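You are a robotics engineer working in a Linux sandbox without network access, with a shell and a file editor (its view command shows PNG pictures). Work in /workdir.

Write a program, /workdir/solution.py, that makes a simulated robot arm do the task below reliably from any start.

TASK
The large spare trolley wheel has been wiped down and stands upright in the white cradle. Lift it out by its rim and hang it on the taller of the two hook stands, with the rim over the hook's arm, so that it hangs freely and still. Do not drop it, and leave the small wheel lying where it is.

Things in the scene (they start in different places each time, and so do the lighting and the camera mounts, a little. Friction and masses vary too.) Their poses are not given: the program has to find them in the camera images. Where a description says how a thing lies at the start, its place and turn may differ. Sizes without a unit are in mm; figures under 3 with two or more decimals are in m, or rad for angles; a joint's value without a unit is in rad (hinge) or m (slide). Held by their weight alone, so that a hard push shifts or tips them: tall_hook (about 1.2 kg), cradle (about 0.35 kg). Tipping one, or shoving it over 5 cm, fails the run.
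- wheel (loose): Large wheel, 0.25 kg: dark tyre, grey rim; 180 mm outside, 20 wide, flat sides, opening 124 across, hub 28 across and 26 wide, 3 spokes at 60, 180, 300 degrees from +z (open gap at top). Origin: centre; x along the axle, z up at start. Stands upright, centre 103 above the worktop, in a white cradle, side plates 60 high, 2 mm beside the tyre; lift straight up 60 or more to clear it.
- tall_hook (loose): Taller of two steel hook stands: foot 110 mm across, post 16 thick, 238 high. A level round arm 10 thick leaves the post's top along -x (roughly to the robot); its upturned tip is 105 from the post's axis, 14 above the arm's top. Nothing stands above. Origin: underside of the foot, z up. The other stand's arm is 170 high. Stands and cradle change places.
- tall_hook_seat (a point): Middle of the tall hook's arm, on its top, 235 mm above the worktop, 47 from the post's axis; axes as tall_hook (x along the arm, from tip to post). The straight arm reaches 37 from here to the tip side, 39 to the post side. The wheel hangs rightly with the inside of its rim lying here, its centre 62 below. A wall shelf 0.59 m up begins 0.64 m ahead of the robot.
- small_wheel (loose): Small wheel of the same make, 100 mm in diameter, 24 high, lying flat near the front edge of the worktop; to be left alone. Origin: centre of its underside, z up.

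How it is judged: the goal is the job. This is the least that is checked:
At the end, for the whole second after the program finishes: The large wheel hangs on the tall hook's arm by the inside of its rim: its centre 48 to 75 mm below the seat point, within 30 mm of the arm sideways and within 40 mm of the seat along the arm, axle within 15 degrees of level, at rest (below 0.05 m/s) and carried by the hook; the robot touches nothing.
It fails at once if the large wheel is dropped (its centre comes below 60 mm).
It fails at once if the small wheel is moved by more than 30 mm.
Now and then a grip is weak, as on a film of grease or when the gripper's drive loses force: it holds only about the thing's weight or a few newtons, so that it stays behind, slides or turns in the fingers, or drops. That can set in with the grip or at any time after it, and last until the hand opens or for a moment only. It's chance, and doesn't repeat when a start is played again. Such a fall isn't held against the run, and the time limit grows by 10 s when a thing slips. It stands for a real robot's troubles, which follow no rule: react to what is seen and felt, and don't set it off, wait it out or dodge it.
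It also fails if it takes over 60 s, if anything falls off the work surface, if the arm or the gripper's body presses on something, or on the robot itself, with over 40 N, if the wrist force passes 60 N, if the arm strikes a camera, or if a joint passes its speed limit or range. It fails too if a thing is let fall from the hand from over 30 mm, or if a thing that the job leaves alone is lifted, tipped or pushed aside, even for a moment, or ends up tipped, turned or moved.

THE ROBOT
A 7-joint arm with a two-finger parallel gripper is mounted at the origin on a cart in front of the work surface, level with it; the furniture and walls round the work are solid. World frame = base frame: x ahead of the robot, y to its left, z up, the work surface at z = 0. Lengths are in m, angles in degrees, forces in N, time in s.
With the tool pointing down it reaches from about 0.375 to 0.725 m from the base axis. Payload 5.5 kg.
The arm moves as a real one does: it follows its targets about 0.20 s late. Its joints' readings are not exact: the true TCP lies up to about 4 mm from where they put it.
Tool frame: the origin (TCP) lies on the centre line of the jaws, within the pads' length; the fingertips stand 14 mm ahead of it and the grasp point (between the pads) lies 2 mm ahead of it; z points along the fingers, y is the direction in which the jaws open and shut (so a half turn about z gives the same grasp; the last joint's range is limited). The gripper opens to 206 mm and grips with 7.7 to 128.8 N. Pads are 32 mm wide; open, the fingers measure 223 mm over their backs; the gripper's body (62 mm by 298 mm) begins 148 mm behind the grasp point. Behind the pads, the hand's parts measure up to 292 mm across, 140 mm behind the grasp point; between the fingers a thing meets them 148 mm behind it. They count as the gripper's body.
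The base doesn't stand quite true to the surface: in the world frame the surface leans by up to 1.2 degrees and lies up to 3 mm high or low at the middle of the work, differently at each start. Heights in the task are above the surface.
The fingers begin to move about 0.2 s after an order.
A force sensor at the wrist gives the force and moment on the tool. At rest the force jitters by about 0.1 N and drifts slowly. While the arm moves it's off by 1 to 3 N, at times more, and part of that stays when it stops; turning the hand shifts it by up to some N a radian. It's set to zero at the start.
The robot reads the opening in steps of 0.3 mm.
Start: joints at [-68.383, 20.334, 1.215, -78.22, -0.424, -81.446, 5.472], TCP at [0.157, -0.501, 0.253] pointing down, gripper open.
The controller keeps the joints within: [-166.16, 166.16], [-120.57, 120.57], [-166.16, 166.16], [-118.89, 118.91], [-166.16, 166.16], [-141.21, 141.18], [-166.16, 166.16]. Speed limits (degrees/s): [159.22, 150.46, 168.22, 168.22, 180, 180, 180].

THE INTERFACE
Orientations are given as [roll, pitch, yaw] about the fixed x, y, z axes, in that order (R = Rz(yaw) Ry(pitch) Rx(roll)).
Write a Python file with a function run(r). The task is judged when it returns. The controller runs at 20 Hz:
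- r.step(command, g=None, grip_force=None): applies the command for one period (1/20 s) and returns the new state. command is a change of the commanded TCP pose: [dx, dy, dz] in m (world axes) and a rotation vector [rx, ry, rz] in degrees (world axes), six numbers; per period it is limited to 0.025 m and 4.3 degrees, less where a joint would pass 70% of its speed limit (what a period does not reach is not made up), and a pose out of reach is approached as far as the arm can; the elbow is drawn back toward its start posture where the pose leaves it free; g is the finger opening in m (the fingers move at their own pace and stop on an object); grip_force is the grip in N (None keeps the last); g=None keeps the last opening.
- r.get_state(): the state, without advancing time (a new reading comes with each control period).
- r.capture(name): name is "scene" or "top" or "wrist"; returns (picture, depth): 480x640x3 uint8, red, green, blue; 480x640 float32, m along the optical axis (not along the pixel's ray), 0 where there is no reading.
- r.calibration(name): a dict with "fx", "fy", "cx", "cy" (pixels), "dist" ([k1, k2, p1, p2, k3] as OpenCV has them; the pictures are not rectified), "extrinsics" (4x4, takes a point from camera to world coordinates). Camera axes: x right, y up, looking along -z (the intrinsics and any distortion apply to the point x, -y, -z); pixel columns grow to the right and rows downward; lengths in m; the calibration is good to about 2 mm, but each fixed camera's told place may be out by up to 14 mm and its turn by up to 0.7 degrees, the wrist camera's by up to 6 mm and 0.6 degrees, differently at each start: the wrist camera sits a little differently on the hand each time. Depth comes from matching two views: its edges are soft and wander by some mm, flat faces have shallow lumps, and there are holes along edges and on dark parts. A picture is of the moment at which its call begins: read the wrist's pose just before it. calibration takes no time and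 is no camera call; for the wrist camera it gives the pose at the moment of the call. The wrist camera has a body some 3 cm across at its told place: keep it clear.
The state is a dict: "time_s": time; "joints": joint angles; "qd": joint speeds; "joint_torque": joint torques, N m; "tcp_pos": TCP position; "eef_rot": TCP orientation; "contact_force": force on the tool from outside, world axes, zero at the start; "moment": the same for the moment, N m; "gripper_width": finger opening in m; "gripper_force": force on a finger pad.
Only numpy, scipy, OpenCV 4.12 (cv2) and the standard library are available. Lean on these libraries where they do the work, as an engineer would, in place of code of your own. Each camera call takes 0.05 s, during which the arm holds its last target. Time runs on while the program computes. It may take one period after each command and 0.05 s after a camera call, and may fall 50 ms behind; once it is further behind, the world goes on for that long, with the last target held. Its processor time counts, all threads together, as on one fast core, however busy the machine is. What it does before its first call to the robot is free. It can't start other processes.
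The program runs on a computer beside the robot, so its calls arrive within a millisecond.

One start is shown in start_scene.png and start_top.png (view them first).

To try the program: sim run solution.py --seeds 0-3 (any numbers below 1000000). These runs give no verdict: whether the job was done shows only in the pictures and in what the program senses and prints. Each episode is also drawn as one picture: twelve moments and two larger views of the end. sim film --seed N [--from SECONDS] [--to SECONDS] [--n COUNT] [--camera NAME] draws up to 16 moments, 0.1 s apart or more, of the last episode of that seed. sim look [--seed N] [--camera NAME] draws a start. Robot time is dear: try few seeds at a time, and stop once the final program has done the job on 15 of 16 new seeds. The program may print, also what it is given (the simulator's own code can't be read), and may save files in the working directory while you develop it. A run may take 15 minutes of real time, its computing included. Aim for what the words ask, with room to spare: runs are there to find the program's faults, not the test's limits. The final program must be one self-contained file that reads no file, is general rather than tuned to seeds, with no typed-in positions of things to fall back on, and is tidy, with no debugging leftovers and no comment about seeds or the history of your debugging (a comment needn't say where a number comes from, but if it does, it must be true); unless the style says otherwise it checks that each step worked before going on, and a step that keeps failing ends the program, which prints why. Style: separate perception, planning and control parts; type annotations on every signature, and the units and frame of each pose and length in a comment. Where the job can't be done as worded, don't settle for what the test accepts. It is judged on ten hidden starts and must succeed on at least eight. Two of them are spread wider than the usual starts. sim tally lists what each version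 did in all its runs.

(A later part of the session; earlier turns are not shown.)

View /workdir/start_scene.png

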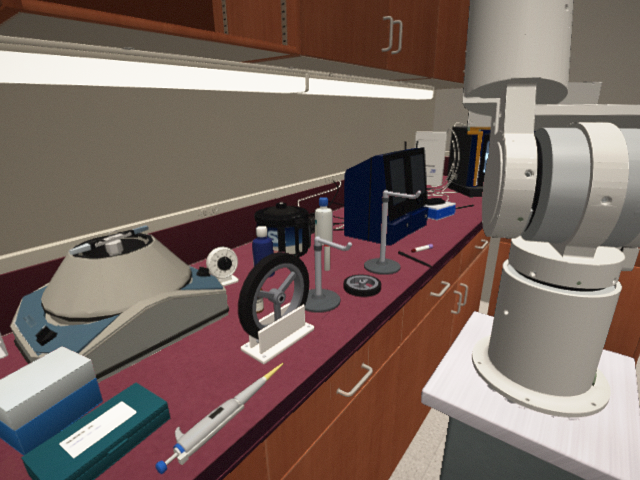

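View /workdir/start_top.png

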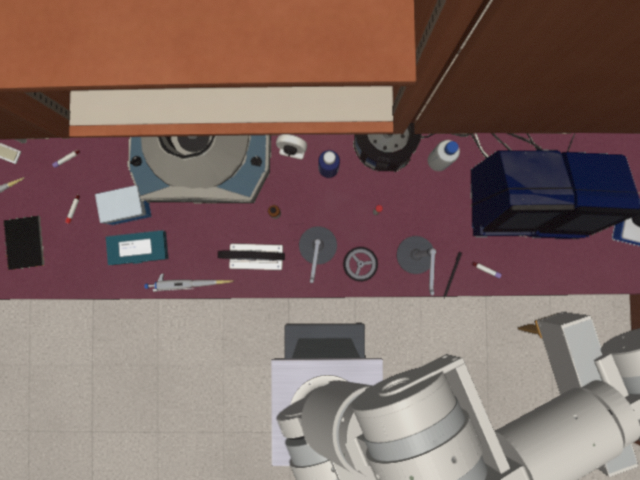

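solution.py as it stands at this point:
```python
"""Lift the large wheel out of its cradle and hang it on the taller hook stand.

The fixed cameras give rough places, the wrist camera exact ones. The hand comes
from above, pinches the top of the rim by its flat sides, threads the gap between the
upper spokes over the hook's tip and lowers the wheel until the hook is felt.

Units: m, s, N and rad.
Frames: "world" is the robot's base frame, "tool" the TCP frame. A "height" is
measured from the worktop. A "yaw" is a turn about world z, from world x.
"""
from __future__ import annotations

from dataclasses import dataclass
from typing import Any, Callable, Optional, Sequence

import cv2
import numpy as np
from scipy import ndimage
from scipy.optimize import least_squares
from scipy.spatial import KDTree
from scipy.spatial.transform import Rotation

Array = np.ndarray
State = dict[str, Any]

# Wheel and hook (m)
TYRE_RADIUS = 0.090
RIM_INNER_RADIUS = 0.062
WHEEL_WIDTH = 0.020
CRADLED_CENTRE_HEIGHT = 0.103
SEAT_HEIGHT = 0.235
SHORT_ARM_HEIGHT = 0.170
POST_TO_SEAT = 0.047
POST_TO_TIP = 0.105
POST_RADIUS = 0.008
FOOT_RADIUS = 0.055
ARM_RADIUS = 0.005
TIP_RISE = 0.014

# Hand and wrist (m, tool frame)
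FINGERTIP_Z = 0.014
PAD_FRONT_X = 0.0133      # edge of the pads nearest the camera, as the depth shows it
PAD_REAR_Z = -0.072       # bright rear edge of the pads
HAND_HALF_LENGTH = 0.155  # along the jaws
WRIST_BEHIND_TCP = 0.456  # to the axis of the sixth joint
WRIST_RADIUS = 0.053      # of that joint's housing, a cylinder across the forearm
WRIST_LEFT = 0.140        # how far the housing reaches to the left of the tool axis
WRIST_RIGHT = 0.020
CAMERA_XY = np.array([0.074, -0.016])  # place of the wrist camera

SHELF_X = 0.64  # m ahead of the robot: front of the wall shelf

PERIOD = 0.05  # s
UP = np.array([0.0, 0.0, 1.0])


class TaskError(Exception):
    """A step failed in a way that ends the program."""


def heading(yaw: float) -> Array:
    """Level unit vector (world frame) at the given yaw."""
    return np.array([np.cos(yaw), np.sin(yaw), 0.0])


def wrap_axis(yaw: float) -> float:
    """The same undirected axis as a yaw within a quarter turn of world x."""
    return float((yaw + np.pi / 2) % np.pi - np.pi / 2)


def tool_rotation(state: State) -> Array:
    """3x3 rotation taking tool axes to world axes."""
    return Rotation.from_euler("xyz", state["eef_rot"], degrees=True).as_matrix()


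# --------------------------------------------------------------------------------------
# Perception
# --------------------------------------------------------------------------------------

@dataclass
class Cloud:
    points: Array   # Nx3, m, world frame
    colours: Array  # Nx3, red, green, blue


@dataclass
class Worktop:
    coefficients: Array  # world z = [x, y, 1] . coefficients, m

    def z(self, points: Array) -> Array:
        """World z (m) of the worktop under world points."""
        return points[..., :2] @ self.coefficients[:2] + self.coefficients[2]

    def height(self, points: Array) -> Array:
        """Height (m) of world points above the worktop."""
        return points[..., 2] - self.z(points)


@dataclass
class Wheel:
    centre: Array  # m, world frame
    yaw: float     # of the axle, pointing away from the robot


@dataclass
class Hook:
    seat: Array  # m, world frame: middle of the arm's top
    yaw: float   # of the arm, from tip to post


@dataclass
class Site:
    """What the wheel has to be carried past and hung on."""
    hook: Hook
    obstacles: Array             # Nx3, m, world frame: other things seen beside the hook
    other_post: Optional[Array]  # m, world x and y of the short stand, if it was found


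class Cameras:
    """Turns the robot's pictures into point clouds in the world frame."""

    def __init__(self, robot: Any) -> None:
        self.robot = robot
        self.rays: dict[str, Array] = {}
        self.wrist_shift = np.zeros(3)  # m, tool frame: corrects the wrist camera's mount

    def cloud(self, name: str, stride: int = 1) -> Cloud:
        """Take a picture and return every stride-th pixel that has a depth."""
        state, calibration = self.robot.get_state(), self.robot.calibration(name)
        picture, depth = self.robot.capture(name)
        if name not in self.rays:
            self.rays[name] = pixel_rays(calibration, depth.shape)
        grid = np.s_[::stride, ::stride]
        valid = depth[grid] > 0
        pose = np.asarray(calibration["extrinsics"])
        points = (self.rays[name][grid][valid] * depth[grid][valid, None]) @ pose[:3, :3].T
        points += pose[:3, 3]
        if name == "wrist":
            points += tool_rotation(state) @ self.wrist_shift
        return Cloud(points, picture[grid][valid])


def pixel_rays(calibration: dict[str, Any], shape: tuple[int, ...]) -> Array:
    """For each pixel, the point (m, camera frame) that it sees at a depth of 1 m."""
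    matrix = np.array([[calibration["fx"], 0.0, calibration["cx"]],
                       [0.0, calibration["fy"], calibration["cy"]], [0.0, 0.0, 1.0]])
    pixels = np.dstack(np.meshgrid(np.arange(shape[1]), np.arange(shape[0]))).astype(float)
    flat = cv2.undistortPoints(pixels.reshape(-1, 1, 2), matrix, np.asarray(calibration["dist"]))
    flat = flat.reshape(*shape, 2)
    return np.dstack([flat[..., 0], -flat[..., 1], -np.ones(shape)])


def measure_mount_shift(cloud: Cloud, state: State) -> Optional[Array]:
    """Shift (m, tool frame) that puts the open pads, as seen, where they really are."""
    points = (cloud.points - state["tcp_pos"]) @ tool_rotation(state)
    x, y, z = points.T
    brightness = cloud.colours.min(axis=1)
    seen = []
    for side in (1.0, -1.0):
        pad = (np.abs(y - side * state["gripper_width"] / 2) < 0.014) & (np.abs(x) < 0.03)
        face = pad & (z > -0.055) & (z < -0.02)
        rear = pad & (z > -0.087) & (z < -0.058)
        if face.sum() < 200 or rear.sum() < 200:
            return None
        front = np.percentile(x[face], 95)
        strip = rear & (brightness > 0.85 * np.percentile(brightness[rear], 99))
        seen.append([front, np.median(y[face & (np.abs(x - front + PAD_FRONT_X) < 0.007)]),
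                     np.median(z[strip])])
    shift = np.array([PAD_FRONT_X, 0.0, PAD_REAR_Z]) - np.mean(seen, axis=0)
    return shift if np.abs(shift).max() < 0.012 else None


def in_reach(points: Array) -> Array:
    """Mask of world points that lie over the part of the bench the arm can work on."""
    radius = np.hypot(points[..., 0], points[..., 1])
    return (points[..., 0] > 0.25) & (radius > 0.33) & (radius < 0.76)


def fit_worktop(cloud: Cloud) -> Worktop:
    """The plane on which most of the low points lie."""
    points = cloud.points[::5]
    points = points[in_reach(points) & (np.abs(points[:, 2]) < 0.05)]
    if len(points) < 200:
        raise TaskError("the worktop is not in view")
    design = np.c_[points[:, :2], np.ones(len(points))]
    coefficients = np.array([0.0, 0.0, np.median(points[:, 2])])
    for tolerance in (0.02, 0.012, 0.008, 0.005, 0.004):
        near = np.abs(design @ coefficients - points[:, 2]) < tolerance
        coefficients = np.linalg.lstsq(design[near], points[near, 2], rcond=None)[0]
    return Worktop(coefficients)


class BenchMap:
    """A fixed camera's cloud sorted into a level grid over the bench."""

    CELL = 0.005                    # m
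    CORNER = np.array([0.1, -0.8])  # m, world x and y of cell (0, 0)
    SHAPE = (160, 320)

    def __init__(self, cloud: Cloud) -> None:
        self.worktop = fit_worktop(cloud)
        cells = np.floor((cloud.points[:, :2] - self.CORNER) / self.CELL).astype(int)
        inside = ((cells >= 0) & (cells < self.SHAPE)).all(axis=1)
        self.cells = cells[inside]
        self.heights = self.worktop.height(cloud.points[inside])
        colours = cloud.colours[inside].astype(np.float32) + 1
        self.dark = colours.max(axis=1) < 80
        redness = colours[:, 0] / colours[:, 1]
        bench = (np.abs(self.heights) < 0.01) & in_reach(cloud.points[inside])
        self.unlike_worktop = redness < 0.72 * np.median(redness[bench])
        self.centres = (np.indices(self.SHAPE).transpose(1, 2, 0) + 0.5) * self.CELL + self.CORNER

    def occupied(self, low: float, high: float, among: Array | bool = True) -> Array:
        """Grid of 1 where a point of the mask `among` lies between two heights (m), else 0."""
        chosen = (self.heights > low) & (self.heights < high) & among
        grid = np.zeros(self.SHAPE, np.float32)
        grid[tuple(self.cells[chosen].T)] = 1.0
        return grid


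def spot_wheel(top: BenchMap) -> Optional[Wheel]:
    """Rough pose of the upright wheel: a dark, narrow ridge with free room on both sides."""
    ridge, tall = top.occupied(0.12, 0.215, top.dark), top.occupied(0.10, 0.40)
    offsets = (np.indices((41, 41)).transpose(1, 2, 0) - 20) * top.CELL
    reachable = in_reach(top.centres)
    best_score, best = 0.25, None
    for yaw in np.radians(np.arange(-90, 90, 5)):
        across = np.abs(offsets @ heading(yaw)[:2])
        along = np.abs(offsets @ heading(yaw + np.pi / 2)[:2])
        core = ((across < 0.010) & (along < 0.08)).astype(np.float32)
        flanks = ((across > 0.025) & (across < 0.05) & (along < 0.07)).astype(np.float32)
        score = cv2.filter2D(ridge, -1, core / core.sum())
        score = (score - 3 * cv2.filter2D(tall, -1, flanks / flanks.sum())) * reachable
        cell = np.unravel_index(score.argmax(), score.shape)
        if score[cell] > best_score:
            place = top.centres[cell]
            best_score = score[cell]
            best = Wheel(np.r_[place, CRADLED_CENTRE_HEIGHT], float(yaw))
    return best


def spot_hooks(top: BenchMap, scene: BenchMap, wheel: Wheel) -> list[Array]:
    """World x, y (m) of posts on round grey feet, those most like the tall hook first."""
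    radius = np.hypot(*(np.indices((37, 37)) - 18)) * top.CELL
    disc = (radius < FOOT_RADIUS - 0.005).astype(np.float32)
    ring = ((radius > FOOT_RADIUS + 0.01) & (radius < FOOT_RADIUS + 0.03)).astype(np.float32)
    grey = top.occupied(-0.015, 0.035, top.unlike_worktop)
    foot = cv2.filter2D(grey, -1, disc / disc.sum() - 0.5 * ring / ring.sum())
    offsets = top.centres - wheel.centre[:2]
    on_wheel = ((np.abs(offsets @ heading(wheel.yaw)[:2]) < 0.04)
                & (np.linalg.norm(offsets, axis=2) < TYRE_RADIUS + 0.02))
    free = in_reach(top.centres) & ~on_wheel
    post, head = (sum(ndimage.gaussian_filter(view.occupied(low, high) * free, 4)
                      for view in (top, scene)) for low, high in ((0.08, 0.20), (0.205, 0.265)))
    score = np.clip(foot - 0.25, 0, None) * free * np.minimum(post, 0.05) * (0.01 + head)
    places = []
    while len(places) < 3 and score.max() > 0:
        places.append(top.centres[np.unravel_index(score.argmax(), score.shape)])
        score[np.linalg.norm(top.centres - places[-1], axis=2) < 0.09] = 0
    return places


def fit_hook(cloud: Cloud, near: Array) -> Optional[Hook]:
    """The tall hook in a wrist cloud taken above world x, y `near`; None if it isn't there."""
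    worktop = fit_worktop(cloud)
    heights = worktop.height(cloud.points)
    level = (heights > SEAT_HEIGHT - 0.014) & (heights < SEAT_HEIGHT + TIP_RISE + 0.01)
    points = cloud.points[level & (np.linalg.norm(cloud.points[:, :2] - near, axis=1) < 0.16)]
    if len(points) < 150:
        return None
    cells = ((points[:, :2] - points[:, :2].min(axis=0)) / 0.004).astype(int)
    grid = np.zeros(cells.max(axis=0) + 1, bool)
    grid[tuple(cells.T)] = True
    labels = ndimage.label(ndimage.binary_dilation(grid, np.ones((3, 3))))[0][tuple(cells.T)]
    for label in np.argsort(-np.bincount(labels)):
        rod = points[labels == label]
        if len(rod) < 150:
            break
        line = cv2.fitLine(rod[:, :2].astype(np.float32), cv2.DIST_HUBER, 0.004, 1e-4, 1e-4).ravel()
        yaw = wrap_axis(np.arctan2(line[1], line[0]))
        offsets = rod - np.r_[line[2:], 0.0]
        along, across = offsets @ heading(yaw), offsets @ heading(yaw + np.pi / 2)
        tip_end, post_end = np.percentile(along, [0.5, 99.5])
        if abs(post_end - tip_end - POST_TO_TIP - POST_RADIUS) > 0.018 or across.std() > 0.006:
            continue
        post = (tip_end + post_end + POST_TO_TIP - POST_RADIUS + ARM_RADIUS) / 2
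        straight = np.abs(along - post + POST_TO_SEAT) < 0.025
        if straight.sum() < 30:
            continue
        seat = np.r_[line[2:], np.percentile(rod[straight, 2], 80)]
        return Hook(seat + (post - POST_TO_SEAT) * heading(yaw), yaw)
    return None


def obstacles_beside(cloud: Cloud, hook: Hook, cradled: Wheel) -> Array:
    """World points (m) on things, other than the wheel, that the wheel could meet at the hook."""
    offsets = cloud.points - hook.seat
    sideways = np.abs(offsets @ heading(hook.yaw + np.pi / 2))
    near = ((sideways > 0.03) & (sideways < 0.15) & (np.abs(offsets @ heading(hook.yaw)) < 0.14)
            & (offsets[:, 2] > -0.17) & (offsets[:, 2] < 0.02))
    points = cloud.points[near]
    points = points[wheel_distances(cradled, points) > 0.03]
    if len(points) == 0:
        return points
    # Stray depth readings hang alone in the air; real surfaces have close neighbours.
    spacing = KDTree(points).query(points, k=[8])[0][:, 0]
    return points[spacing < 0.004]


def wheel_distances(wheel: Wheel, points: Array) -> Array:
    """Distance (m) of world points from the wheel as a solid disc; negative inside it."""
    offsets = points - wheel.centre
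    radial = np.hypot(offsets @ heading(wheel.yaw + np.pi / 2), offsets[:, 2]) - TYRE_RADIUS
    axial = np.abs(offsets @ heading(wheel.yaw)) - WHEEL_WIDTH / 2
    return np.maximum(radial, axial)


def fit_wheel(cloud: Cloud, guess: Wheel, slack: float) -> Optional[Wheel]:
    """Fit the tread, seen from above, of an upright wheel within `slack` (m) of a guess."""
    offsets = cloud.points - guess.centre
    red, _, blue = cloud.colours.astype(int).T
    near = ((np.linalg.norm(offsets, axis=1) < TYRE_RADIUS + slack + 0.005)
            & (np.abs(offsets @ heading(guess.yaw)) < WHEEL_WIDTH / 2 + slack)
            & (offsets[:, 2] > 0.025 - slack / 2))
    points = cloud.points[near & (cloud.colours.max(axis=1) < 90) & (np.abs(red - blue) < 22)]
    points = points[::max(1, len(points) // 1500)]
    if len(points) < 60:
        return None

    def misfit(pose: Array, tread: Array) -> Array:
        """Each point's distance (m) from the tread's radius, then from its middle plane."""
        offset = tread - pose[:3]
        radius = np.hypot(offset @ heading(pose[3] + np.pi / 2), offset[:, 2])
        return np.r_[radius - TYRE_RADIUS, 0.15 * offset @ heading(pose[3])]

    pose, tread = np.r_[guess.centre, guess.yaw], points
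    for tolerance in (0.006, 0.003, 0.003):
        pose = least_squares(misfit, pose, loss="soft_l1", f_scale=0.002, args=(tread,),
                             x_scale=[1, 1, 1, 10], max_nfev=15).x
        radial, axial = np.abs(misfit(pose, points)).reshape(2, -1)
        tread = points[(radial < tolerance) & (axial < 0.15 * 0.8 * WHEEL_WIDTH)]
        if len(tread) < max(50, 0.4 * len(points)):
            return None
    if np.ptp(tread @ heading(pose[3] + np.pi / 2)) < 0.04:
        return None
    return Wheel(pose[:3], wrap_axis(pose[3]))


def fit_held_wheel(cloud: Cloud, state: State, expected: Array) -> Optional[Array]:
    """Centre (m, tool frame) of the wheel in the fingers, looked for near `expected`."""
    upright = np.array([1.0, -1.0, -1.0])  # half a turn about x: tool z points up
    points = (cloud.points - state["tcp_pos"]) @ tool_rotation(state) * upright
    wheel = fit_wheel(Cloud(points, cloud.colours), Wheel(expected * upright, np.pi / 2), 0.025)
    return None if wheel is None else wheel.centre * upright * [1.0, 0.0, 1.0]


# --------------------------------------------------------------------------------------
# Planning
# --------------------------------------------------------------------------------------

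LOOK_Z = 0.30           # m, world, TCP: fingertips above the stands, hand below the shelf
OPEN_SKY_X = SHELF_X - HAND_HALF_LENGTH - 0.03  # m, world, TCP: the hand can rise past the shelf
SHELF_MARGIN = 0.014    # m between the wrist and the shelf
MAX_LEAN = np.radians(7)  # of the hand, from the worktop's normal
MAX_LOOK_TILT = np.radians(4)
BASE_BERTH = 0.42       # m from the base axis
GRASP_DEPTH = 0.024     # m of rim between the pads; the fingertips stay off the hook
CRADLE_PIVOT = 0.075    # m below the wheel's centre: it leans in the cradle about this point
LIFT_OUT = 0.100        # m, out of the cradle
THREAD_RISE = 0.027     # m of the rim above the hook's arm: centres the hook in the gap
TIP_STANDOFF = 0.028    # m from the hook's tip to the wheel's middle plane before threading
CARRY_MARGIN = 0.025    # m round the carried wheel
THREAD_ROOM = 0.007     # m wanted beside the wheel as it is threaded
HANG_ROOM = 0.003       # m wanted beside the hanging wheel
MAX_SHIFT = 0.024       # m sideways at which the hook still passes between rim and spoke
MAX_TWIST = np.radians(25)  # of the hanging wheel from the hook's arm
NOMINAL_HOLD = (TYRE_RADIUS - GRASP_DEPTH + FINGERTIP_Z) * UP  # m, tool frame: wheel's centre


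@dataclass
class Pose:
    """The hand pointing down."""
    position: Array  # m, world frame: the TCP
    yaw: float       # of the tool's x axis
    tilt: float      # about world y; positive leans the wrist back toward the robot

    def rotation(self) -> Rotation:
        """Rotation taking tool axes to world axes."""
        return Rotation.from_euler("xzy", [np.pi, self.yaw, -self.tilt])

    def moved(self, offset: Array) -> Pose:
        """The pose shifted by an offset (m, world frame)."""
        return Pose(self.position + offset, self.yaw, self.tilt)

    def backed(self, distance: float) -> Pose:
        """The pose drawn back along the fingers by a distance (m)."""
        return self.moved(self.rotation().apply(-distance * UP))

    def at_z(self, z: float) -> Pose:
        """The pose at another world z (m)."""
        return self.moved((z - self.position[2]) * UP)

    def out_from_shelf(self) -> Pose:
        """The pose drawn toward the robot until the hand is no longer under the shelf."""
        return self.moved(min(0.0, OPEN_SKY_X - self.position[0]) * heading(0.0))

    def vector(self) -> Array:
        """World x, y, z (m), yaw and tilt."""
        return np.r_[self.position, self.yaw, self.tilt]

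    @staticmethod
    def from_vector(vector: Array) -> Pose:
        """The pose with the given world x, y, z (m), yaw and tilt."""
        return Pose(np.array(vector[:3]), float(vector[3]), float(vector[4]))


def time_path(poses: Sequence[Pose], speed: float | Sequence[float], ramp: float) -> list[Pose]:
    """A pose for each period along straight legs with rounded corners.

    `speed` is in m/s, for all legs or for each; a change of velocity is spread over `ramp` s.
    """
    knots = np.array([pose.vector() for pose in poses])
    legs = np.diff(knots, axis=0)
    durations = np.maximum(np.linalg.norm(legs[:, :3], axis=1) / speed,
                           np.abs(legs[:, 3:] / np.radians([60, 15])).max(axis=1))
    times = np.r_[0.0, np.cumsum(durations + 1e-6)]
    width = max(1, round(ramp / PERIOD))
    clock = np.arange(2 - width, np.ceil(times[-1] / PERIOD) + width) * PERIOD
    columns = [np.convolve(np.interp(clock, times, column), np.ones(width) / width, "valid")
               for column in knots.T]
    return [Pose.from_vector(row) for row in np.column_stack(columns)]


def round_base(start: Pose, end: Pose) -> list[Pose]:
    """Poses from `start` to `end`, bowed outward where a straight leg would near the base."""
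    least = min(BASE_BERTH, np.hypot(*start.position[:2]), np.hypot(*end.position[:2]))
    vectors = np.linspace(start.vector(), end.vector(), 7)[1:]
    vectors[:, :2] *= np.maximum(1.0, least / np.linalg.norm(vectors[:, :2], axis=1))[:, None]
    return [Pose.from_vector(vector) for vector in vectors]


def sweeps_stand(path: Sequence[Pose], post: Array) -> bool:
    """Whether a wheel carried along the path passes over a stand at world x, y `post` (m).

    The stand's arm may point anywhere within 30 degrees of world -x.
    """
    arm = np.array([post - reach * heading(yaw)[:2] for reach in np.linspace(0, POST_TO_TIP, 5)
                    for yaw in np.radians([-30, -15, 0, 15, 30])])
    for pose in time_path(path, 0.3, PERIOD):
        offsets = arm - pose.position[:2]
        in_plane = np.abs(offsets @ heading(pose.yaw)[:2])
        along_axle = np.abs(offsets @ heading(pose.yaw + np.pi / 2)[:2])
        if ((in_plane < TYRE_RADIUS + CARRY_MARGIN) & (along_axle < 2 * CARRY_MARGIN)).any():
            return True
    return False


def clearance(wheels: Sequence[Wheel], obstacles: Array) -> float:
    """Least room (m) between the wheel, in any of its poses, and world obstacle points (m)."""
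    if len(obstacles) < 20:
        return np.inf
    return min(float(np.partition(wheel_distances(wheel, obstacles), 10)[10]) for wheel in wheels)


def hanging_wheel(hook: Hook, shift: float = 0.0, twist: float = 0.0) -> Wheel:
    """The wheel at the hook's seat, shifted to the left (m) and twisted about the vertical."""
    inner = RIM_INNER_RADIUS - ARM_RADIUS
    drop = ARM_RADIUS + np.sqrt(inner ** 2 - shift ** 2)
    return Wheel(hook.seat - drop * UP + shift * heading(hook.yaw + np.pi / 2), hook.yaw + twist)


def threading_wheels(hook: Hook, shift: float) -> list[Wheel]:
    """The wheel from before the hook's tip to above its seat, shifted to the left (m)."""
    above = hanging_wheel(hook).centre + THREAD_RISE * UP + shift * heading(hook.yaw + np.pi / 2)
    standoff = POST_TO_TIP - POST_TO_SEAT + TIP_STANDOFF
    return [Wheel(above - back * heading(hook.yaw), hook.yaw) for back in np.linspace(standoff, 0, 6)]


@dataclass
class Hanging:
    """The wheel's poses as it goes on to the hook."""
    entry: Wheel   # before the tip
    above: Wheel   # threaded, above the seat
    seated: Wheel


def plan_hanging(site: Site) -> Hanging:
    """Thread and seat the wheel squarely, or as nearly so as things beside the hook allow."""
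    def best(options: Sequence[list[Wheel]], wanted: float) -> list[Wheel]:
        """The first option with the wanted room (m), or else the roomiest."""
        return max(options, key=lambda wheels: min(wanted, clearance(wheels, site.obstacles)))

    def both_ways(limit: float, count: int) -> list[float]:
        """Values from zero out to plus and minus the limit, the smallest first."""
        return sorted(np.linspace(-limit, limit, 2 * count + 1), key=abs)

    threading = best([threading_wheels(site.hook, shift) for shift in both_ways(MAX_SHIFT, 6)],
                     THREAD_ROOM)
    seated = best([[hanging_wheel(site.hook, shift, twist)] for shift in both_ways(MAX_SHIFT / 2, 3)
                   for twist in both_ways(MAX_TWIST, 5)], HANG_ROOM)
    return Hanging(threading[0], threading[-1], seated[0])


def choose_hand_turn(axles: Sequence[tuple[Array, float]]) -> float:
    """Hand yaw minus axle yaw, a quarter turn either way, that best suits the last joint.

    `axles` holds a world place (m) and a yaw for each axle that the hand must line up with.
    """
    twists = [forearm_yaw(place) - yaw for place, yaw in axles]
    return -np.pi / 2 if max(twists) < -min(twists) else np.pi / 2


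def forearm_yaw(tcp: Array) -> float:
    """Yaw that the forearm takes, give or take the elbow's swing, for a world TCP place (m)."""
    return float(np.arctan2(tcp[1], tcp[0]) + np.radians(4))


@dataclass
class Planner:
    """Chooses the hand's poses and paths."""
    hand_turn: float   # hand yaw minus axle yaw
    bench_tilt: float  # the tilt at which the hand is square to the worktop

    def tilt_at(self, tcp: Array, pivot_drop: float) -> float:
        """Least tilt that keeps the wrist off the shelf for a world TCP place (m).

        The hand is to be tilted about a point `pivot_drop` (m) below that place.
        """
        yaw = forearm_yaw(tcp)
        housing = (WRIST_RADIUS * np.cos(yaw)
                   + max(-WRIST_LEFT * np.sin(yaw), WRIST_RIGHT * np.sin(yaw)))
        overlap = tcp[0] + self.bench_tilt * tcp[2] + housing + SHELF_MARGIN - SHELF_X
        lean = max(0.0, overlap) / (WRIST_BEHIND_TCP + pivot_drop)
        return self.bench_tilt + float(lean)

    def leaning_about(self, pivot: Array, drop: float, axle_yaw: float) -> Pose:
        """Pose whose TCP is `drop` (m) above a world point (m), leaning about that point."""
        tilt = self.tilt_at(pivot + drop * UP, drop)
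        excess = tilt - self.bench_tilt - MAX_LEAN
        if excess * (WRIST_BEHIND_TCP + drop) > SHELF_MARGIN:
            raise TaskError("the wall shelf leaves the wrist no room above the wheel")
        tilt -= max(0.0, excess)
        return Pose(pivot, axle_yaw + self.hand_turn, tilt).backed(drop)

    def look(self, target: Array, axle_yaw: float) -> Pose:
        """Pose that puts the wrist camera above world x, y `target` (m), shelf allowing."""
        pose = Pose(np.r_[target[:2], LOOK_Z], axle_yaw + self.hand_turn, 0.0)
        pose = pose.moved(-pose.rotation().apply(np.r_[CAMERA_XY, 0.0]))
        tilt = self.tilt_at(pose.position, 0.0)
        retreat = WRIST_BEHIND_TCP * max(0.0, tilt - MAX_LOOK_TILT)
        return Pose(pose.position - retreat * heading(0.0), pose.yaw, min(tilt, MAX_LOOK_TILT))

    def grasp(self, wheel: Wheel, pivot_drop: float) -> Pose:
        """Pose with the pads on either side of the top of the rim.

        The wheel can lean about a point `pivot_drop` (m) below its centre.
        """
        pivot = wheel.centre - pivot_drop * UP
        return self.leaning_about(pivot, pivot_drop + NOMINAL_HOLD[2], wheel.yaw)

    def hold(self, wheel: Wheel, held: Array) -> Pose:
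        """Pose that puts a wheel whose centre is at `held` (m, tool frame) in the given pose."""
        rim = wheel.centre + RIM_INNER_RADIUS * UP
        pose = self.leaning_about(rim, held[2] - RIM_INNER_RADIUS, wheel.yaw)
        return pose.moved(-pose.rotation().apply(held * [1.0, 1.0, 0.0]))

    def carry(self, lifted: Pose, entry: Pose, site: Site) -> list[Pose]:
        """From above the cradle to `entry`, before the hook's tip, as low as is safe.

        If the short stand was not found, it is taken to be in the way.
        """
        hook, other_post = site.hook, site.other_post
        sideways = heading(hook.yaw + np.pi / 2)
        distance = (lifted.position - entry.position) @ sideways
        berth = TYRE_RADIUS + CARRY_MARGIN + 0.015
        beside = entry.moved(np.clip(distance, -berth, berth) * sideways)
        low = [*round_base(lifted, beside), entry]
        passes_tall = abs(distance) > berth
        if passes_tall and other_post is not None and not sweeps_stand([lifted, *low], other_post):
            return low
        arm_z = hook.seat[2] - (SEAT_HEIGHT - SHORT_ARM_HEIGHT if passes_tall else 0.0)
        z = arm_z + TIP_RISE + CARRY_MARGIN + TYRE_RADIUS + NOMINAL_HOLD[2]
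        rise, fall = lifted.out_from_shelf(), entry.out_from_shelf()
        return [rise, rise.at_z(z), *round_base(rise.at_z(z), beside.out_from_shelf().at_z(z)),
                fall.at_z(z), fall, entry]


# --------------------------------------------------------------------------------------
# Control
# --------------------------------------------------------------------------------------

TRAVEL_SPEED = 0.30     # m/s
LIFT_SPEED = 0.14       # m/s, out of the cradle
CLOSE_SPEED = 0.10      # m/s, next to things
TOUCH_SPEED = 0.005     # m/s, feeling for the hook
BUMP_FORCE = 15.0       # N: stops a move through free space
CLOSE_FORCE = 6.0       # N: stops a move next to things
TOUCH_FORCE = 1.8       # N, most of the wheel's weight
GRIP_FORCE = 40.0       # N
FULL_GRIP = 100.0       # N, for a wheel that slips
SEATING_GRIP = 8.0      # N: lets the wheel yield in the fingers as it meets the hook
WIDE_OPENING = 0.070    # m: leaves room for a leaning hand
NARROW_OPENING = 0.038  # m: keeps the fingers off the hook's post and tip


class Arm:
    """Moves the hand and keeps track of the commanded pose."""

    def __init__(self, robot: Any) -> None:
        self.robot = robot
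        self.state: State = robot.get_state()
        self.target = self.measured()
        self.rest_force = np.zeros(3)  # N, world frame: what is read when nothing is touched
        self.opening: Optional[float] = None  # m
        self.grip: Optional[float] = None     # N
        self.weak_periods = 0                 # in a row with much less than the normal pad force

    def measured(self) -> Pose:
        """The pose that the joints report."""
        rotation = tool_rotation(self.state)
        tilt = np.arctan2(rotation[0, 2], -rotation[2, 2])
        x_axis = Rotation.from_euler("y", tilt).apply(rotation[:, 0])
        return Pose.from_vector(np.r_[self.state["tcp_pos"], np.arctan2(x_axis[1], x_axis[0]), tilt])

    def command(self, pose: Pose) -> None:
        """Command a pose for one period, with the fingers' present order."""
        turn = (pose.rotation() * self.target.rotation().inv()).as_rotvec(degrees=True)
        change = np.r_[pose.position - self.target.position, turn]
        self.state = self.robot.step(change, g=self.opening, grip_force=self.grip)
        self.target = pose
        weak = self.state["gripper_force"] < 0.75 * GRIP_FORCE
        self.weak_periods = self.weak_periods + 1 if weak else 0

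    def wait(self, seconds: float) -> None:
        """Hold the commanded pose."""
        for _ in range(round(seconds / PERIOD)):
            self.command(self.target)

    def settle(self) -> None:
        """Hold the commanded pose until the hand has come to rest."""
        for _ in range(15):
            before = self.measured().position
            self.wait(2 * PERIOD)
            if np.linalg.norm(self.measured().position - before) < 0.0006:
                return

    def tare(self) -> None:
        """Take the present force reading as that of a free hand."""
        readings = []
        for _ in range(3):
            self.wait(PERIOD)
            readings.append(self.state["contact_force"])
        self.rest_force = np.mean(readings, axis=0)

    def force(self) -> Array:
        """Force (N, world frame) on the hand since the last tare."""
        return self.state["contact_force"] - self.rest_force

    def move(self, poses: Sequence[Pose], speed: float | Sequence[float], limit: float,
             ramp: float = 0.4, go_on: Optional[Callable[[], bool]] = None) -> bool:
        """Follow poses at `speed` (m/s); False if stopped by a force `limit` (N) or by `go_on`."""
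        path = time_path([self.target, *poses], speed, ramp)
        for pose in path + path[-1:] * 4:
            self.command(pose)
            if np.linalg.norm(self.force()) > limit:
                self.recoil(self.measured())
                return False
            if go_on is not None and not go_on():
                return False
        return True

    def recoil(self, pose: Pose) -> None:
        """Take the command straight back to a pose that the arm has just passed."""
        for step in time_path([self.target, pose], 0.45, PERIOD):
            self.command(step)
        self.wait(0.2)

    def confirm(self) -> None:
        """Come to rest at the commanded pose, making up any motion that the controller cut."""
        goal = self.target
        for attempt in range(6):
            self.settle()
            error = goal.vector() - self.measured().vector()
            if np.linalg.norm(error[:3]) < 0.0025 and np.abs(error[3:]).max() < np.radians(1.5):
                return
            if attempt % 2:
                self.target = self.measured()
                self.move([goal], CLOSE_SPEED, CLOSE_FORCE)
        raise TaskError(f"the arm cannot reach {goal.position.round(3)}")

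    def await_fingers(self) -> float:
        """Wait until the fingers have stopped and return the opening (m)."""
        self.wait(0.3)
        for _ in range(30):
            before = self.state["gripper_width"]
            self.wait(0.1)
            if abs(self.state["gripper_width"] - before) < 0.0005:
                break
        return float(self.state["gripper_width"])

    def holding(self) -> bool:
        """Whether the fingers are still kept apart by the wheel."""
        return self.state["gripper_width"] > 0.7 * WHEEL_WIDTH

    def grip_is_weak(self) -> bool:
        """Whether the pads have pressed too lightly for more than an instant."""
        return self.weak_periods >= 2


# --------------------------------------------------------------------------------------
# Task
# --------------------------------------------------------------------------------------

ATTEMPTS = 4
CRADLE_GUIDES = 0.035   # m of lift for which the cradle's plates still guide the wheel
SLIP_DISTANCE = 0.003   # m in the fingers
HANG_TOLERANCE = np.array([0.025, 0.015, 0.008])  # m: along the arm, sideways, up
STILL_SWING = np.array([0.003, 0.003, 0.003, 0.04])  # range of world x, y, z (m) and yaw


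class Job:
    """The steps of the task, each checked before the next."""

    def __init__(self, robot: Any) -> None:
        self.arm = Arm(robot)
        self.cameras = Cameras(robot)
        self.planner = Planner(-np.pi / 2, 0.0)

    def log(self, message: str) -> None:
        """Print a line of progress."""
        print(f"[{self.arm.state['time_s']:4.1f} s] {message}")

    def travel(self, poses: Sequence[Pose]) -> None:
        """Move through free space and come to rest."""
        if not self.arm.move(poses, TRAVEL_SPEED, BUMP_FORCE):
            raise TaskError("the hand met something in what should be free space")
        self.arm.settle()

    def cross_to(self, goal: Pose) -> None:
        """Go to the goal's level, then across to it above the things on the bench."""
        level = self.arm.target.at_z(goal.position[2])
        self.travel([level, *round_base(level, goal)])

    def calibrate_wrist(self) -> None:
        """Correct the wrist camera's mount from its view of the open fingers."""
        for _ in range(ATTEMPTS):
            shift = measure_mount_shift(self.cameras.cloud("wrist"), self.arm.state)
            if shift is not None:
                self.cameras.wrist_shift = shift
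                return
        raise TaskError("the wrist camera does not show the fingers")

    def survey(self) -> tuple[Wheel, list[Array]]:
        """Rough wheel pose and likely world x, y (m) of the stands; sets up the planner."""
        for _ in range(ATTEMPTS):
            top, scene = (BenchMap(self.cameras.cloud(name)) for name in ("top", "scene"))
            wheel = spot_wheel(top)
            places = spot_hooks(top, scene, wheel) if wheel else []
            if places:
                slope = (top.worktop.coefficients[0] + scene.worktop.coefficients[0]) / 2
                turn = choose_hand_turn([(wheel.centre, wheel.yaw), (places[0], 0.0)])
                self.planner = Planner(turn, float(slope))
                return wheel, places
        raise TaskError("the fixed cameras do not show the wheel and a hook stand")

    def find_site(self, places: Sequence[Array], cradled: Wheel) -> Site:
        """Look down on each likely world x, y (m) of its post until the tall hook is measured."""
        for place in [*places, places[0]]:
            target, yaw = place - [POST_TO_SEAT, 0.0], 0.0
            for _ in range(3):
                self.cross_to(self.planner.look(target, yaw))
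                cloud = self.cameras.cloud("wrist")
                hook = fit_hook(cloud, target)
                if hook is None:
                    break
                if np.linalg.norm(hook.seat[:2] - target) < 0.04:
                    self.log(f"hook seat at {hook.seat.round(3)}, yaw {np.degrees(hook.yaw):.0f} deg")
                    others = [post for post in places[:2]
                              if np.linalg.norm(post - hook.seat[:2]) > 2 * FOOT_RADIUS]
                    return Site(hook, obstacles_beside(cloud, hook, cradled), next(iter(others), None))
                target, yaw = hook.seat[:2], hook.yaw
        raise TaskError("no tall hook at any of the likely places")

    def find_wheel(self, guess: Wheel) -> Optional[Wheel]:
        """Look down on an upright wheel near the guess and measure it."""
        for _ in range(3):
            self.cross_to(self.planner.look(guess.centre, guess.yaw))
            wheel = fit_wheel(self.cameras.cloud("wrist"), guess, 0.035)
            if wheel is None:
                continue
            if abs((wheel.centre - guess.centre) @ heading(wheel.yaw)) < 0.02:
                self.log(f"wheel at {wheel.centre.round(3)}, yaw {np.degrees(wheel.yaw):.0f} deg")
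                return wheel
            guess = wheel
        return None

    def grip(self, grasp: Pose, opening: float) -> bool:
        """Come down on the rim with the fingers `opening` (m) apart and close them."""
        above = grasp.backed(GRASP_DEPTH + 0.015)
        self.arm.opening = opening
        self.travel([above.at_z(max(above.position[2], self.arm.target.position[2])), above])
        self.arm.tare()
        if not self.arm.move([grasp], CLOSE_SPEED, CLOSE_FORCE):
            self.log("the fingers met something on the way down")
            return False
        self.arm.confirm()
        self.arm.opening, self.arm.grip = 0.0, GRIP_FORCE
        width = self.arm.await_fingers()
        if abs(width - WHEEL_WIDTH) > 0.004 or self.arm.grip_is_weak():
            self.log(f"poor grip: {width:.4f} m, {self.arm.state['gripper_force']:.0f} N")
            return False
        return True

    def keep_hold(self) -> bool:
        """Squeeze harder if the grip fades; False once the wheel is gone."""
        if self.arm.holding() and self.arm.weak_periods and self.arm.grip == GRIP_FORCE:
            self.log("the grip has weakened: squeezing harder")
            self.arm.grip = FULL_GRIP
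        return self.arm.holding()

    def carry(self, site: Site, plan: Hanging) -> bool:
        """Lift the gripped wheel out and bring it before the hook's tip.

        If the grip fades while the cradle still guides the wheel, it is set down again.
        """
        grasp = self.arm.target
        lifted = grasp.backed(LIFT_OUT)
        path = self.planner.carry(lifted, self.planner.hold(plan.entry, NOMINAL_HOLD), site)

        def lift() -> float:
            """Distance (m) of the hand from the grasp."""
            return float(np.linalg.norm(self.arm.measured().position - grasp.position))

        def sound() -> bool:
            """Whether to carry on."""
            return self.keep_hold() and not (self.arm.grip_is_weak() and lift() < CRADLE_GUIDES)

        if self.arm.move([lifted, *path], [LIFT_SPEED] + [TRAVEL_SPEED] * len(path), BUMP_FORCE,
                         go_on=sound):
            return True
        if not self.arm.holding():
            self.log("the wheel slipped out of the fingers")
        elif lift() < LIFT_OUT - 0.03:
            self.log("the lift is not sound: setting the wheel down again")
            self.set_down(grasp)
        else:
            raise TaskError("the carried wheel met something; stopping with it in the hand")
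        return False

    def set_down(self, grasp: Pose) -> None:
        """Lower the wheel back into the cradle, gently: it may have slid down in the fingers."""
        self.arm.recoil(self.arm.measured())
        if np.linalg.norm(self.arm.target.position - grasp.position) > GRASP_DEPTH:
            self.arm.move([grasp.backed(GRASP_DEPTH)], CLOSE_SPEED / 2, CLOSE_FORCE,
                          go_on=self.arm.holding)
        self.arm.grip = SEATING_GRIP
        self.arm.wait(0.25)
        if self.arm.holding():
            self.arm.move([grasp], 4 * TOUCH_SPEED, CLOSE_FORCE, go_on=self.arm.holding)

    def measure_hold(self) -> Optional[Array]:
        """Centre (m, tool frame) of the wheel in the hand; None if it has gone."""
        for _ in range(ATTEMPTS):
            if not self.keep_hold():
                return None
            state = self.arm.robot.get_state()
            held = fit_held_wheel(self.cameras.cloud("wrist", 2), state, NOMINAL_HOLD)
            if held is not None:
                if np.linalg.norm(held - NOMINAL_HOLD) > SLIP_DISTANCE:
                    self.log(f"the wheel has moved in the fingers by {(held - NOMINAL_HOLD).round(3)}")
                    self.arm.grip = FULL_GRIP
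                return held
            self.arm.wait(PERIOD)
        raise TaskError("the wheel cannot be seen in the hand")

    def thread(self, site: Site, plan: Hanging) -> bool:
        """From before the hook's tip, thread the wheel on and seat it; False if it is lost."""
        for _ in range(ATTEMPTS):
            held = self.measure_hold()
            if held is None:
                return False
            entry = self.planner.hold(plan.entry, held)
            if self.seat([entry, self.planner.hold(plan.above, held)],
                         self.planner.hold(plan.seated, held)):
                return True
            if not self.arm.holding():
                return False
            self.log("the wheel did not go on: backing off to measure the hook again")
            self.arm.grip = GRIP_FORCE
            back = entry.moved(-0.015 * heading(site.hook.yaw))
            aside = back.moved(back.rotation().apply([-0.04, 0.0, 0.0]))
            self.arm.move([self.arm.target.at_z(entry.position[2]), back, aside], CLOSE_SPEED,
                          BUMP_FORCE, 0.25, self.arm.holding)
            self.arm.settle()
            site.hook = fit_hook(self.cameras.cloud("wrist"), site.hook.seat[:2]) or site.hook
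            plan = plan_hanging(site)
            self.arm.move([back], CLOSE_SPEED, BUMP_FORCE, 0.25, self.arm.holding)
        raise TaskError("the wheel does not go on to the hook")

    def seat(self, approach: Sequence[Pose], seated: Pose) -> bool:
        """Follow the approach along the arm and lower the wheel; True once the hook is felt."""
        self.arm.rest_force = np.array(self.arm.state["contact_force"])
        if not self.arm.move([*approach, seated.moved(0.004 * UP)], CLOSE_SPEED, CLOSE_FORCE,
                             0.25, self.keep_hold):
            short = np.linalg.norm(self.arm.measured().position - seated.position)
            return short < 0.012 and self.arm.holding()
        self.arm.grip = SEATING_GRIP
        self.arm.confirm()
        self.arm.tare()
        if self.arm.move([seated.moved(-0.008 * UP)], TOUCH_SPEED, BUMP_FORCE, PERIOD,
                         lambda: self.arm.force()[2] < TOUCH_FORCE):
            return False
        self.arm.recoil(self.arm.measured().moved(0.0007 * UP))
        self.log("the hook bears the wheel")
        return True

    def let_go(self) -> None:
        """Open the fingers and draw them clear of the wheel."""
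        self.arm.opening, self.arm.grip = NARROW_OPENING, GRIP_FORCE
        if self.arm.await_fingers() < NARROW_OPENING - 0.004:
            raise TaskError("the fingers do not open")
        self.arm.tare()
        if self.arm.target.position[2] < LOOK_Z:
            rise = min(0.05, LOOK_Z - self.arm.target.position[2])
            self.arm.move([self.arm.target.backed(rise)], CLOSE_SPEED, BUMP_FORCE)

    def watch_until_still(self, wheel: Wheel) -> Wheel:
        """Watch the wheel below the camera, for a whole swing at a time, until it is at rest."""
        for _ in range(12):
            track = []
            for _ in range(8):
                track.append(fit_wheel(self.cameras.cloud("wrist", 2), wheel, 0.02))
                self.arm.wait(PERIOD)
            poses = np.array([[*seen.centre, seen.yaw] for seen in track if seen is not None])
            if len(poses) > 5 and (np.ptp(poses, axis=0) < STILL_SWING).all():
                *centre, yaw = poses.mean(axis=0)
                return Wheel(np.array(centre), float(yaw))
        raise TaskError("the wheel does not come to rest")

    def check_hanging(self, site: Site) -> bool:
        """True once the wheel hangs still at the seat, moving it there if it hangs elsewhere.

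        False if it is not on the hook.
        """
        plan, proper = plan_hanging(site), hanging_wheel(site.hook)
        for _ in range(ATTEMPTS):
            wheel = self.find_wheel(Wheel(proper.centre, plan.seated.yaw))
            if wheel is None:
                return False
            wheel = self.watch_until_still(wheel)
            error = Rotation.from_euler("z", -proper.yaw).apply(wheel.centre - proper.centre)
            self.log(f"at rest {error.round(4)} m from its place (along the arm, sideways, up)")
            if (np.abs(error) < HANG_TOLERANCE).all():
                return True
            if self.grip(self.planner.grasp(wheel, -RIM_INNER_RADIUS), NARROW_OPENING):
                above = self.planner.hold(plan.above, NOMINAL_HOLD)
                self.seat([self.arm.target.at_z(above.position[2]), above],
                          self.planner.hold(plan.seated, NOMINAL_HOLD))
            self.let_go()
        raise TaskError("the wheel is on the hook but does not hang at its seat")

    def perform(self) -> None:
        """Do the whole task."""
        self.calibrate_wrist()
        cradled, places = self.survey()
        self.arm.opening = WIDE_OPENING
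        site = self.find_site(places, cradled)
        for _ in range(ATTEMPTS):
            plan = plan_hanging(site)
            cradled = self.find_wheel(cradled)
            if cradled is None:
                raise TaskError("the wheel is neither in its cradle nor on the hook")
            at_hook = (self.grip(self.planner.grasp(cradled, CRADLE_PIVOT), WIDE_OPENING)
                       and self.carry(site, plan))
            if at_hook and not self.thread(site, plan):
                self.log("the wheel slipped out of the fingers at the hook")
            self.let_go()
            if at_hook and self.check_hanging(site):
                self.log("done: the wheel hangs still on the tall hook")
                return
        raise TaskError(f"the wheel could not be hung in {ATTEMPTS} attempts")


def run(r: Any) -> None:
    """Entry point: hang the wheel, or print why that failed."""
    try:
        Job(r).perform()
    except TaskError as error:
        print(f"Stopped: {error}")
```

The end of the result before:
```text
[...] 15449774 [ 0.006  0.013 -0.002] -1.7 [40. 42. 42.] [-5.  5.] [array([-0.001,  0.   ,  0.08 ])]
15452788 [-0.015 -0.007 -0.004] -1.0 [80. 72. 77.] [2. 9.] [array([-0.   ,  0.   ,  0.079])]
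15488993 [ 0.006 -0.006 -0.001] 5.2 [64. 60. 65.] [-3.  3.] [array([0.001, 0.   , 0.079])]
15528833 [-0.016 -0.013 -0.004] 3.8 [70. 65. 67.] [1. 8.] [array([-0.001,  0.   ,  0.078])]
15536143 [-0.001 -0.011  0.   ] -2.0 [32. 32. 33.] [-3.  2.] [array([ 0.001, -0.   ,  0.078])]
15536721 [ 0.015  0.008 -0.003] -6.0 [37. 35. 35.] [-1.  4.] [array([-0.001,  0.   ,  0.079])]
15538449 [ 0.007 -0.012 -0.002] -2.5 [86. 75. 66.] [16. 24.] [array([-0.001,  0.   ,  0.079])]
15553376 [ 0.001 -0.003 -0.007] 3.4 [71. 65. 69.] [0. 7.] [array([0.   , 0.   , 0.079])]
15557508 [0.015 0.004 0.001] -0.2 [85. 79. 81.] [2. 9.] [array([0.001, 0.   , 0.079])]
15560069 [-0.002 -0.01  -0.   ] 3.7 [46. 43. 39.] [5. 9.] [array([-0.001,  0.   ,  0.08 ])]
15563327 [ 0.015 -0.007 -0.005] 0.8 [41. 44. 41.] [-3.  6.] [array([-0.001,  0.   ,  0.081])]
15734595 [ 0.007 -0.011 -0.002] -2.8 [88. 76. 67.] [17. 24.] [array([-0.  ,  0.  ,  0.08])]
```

```bash
cd /workdir; python3 - <<'E'
s=open('solution.py').read()
def rep(a,b):
    global s
    assert s.count(a)==1,a
    s=s.replace(a,b)
rep("    red, _, blue = cloud.colours.astype(int).T\n","")
rep("    points = cloud.points[near & (cloud.colours.max(axis=1) < 90) & (np.abs(red - blue) < 22)]\n","    points = cloud.points[near][tyre_coloured(cloud.colours[near])]\n")
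rep("self.dark = colours.max(axis=1) < 80","self.dark = tyre_coloured(colours)")
rep('''def in_reach(''','''def tyre_coloured(colours: Array) -> Array:
    """Mask of the colours that black rubber can take, even in glare or tinted light."""
    strongest, weakest = colours.max(axis=1) + 10.0, colours.min(axis=1) + 10.0
    return (strongest < 160) & (weakest > 0.5 * strongest)


def in_reach(''')
rep('''    wheel = fit_wheel(Cloud(points, cloud.colours), Wheel(expected * upright, np.pi / 2), 0.025)
''','''    past_pads = points[:, 0] > PAD_FRONT_X + 0.005
    wheel = fit_wheel(Cloud(points[past_pads], cloud.colours[past_pads]),
                      Wheel(expected * upright, np.pi / 2), 0.025)
''')
open('solution.py','w').write(s)
E
cat > t4.py <<'E'
exec(open('t2.py').read().split('for f in')[0])
import sys
mods=[lambda i:i,lambda i:i*.55,lambda i:i*[1.3,1.2,1.05]+[25,18,8],lambda i:i*[.85,1,1.2]+10]
def mod(sh,m):return sh[:3]+(np.clip(m(sh[3].astype(float)),0,255).astype('u1'),sh[4])
fs=sorted(glob.glob('rec/*.pkl'))
for f in fs[int(sys.argv[1])::4]:
    log,shots0=pickle.load(open(f,'rb'));res=[];ok=[]
    hs=[s for s in shots0 if s[0]=='wrist' and .017<s[1]['gripper_width']<.023][:1]
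    for m in mods:
        shots=[mod(s,m) for s in shots0[:5]];C.wrist_shift=np.zeros(3)
        C.wrist_shift=S.measure_mount_shift(cl(shots[0]),shots[0][1])
        top,sc=S.BenchMap(cl(shots[1])),S.BenchMap(cl(shots[2]));w=S.spot_wheel(top);pl=S.spot_hooks(top,sc,w)
        h=S.fit_hook(cl(shots[3]),pl[0]-[.047,0]);r=S.fit_wheel(cl(shots[4]),w,.035)
        he=S.fit_held_wheel(cl(mod(hs[0],m)),hs[0][1],S.NOMINAL_HOLD) if hs else np.zeros(3)
        if h is None or r is None or he is None:print('FAIL',f,mods.index(m),h,r,he);continue
        res.append(np.r_[h.seat,r.centre,he,pl[1]])
    print(f[4:12],(np.ptp(res,axis=0)*1000).round(1),res[0][6:])
E
for i in 0 1 2 3; do OMP_NUM_THREADS=1 python3 t4.py $i & done; wait
```

```text
15120410 [0.  0.  0.1 0.1 0.  0.1 0.1 0.  0.1 0.  5. ] [ 0.001 -0.     0.082  0.508  0.252]
15140067 [0.  0.  0.2 0.  0.  0.1 0.  0.  0.  0.  0. ] [ 0.     0.     0.     0.552 -0.268]
15449774 [0.  0.  0.2 0.1 0.  0.2 0.  0.  0.2 5.  0. ] [-0.001 -0.     0.079  0.513  0.238]
15536143 [0.  0.  0.1 0.  0.1 0.1 0.  0.  0.1 0.  0. ] [ 0.001 -0.     0.078  0.552 -0.238]
15557508 [0.  0.  0.1 0.  0.  0.1 0.1 0.  0.2 5.  0. ] [ 0.001 -0.     0.078  0.547 -0.308]
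15017516 [0.  0.  0.  0.  0.  0.1 0.  0.  0.1 0.  0. ] [-0.001 -0.     0.079  0.517 -0.243]
15123281 [0.  0.  0.1 0.1 0.  0.1 0.  0.  0.1 5.  0. ] [-0.001 -0.     0.08   0.557 -0.008]
15148978 [0.  0.  0.1 0.  0.  0.2 0.  0.  0.1 0.  0. ] [ 0.001 -0.     0.078  0.493 -0.268]
15452788 [0.  0.  0.2 0.1 0.  0.2 0.  0.  0.2 0.  0. ] [-0.    -0.     0.079  0.517 -0.233]
15536721 [0.  0.  0.1 0.  0.  0.2 0.  0.  0.1 5.  0. ] [-0.001  0.     0.079  0.488  0.272]
15560069 [0.  0.  0.1 0.1 0.1 0.1 0.1 0.  0.2 0.  0. ] [-0.001 -0.     0.079  0.503  0.242]
15028068 [0. 0. 0. 0. 0. 0. 0. 0. 0. 5. 5.] [ 0.001  0.     0.077  0.547 -0.228]
15136674 [0.  0.  0.2 0.  0.1 0.2 0.  0.  0.  5.  0. ] [0.    0.    0.    0.513 0.238]
15170923 [0. 0. 0. 0. 0. 0. 0. 0. 0. 0. 0.] [-0.001 -0.     0.08   0.498 -0.283]
15528833 [0.  0.  0.1 0.  0.1 0.1 0.  0.  0.1 0.  0. ] [-0.001 -0.     0.078  0.532 -0.263]
15553376 [0.  0.  0.2 0.  0.1 0.2 0.1 0.  0.3 0.  0. ] [-0.     0.     0.079  0.508  0.333]
15734595 [0.  0.  0.  0.  0.1 0.  0.  0.  0.  5.  0. ] [-0.001  0.     0.08   0.513  0.258]
15022127 [0.  0.  0.2 0.  0.  0.2 0.1 0.  0.1 0.  0. ] [-0.001  0.     0.079  0.493  0.302]
15132628 [0.  0.  0.2 0.1 0.  0.2 0.1 0.  0.2 5.  5. ] [-0.001 -0.     0.08   0.573 -0.018]
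15167926 [0.  0.  0.2 0.1 0.  0.2 0.  0.  0.2 0.  0. ] [-0.001  0.     0.08   0.517 -0.233]
15488993 [0.  0.  0.2 0.  0.1 0.2 0.1 0.  0.2 0.  0. ] [ 0.     0.     0.079  0.552 -0.268]
15538449 [0.  0.  0.  0.  0.  0.  0.1 0.  0.1 5.  0. ] [-0.001 -0.     0.079  0.513  0.258]
15563327 [0.  0.  0.3 0.2 0.1 0.3 0.  0.  0.3 0.  0. ] [-0.002  0.     0.081  0.503  0.282]
```

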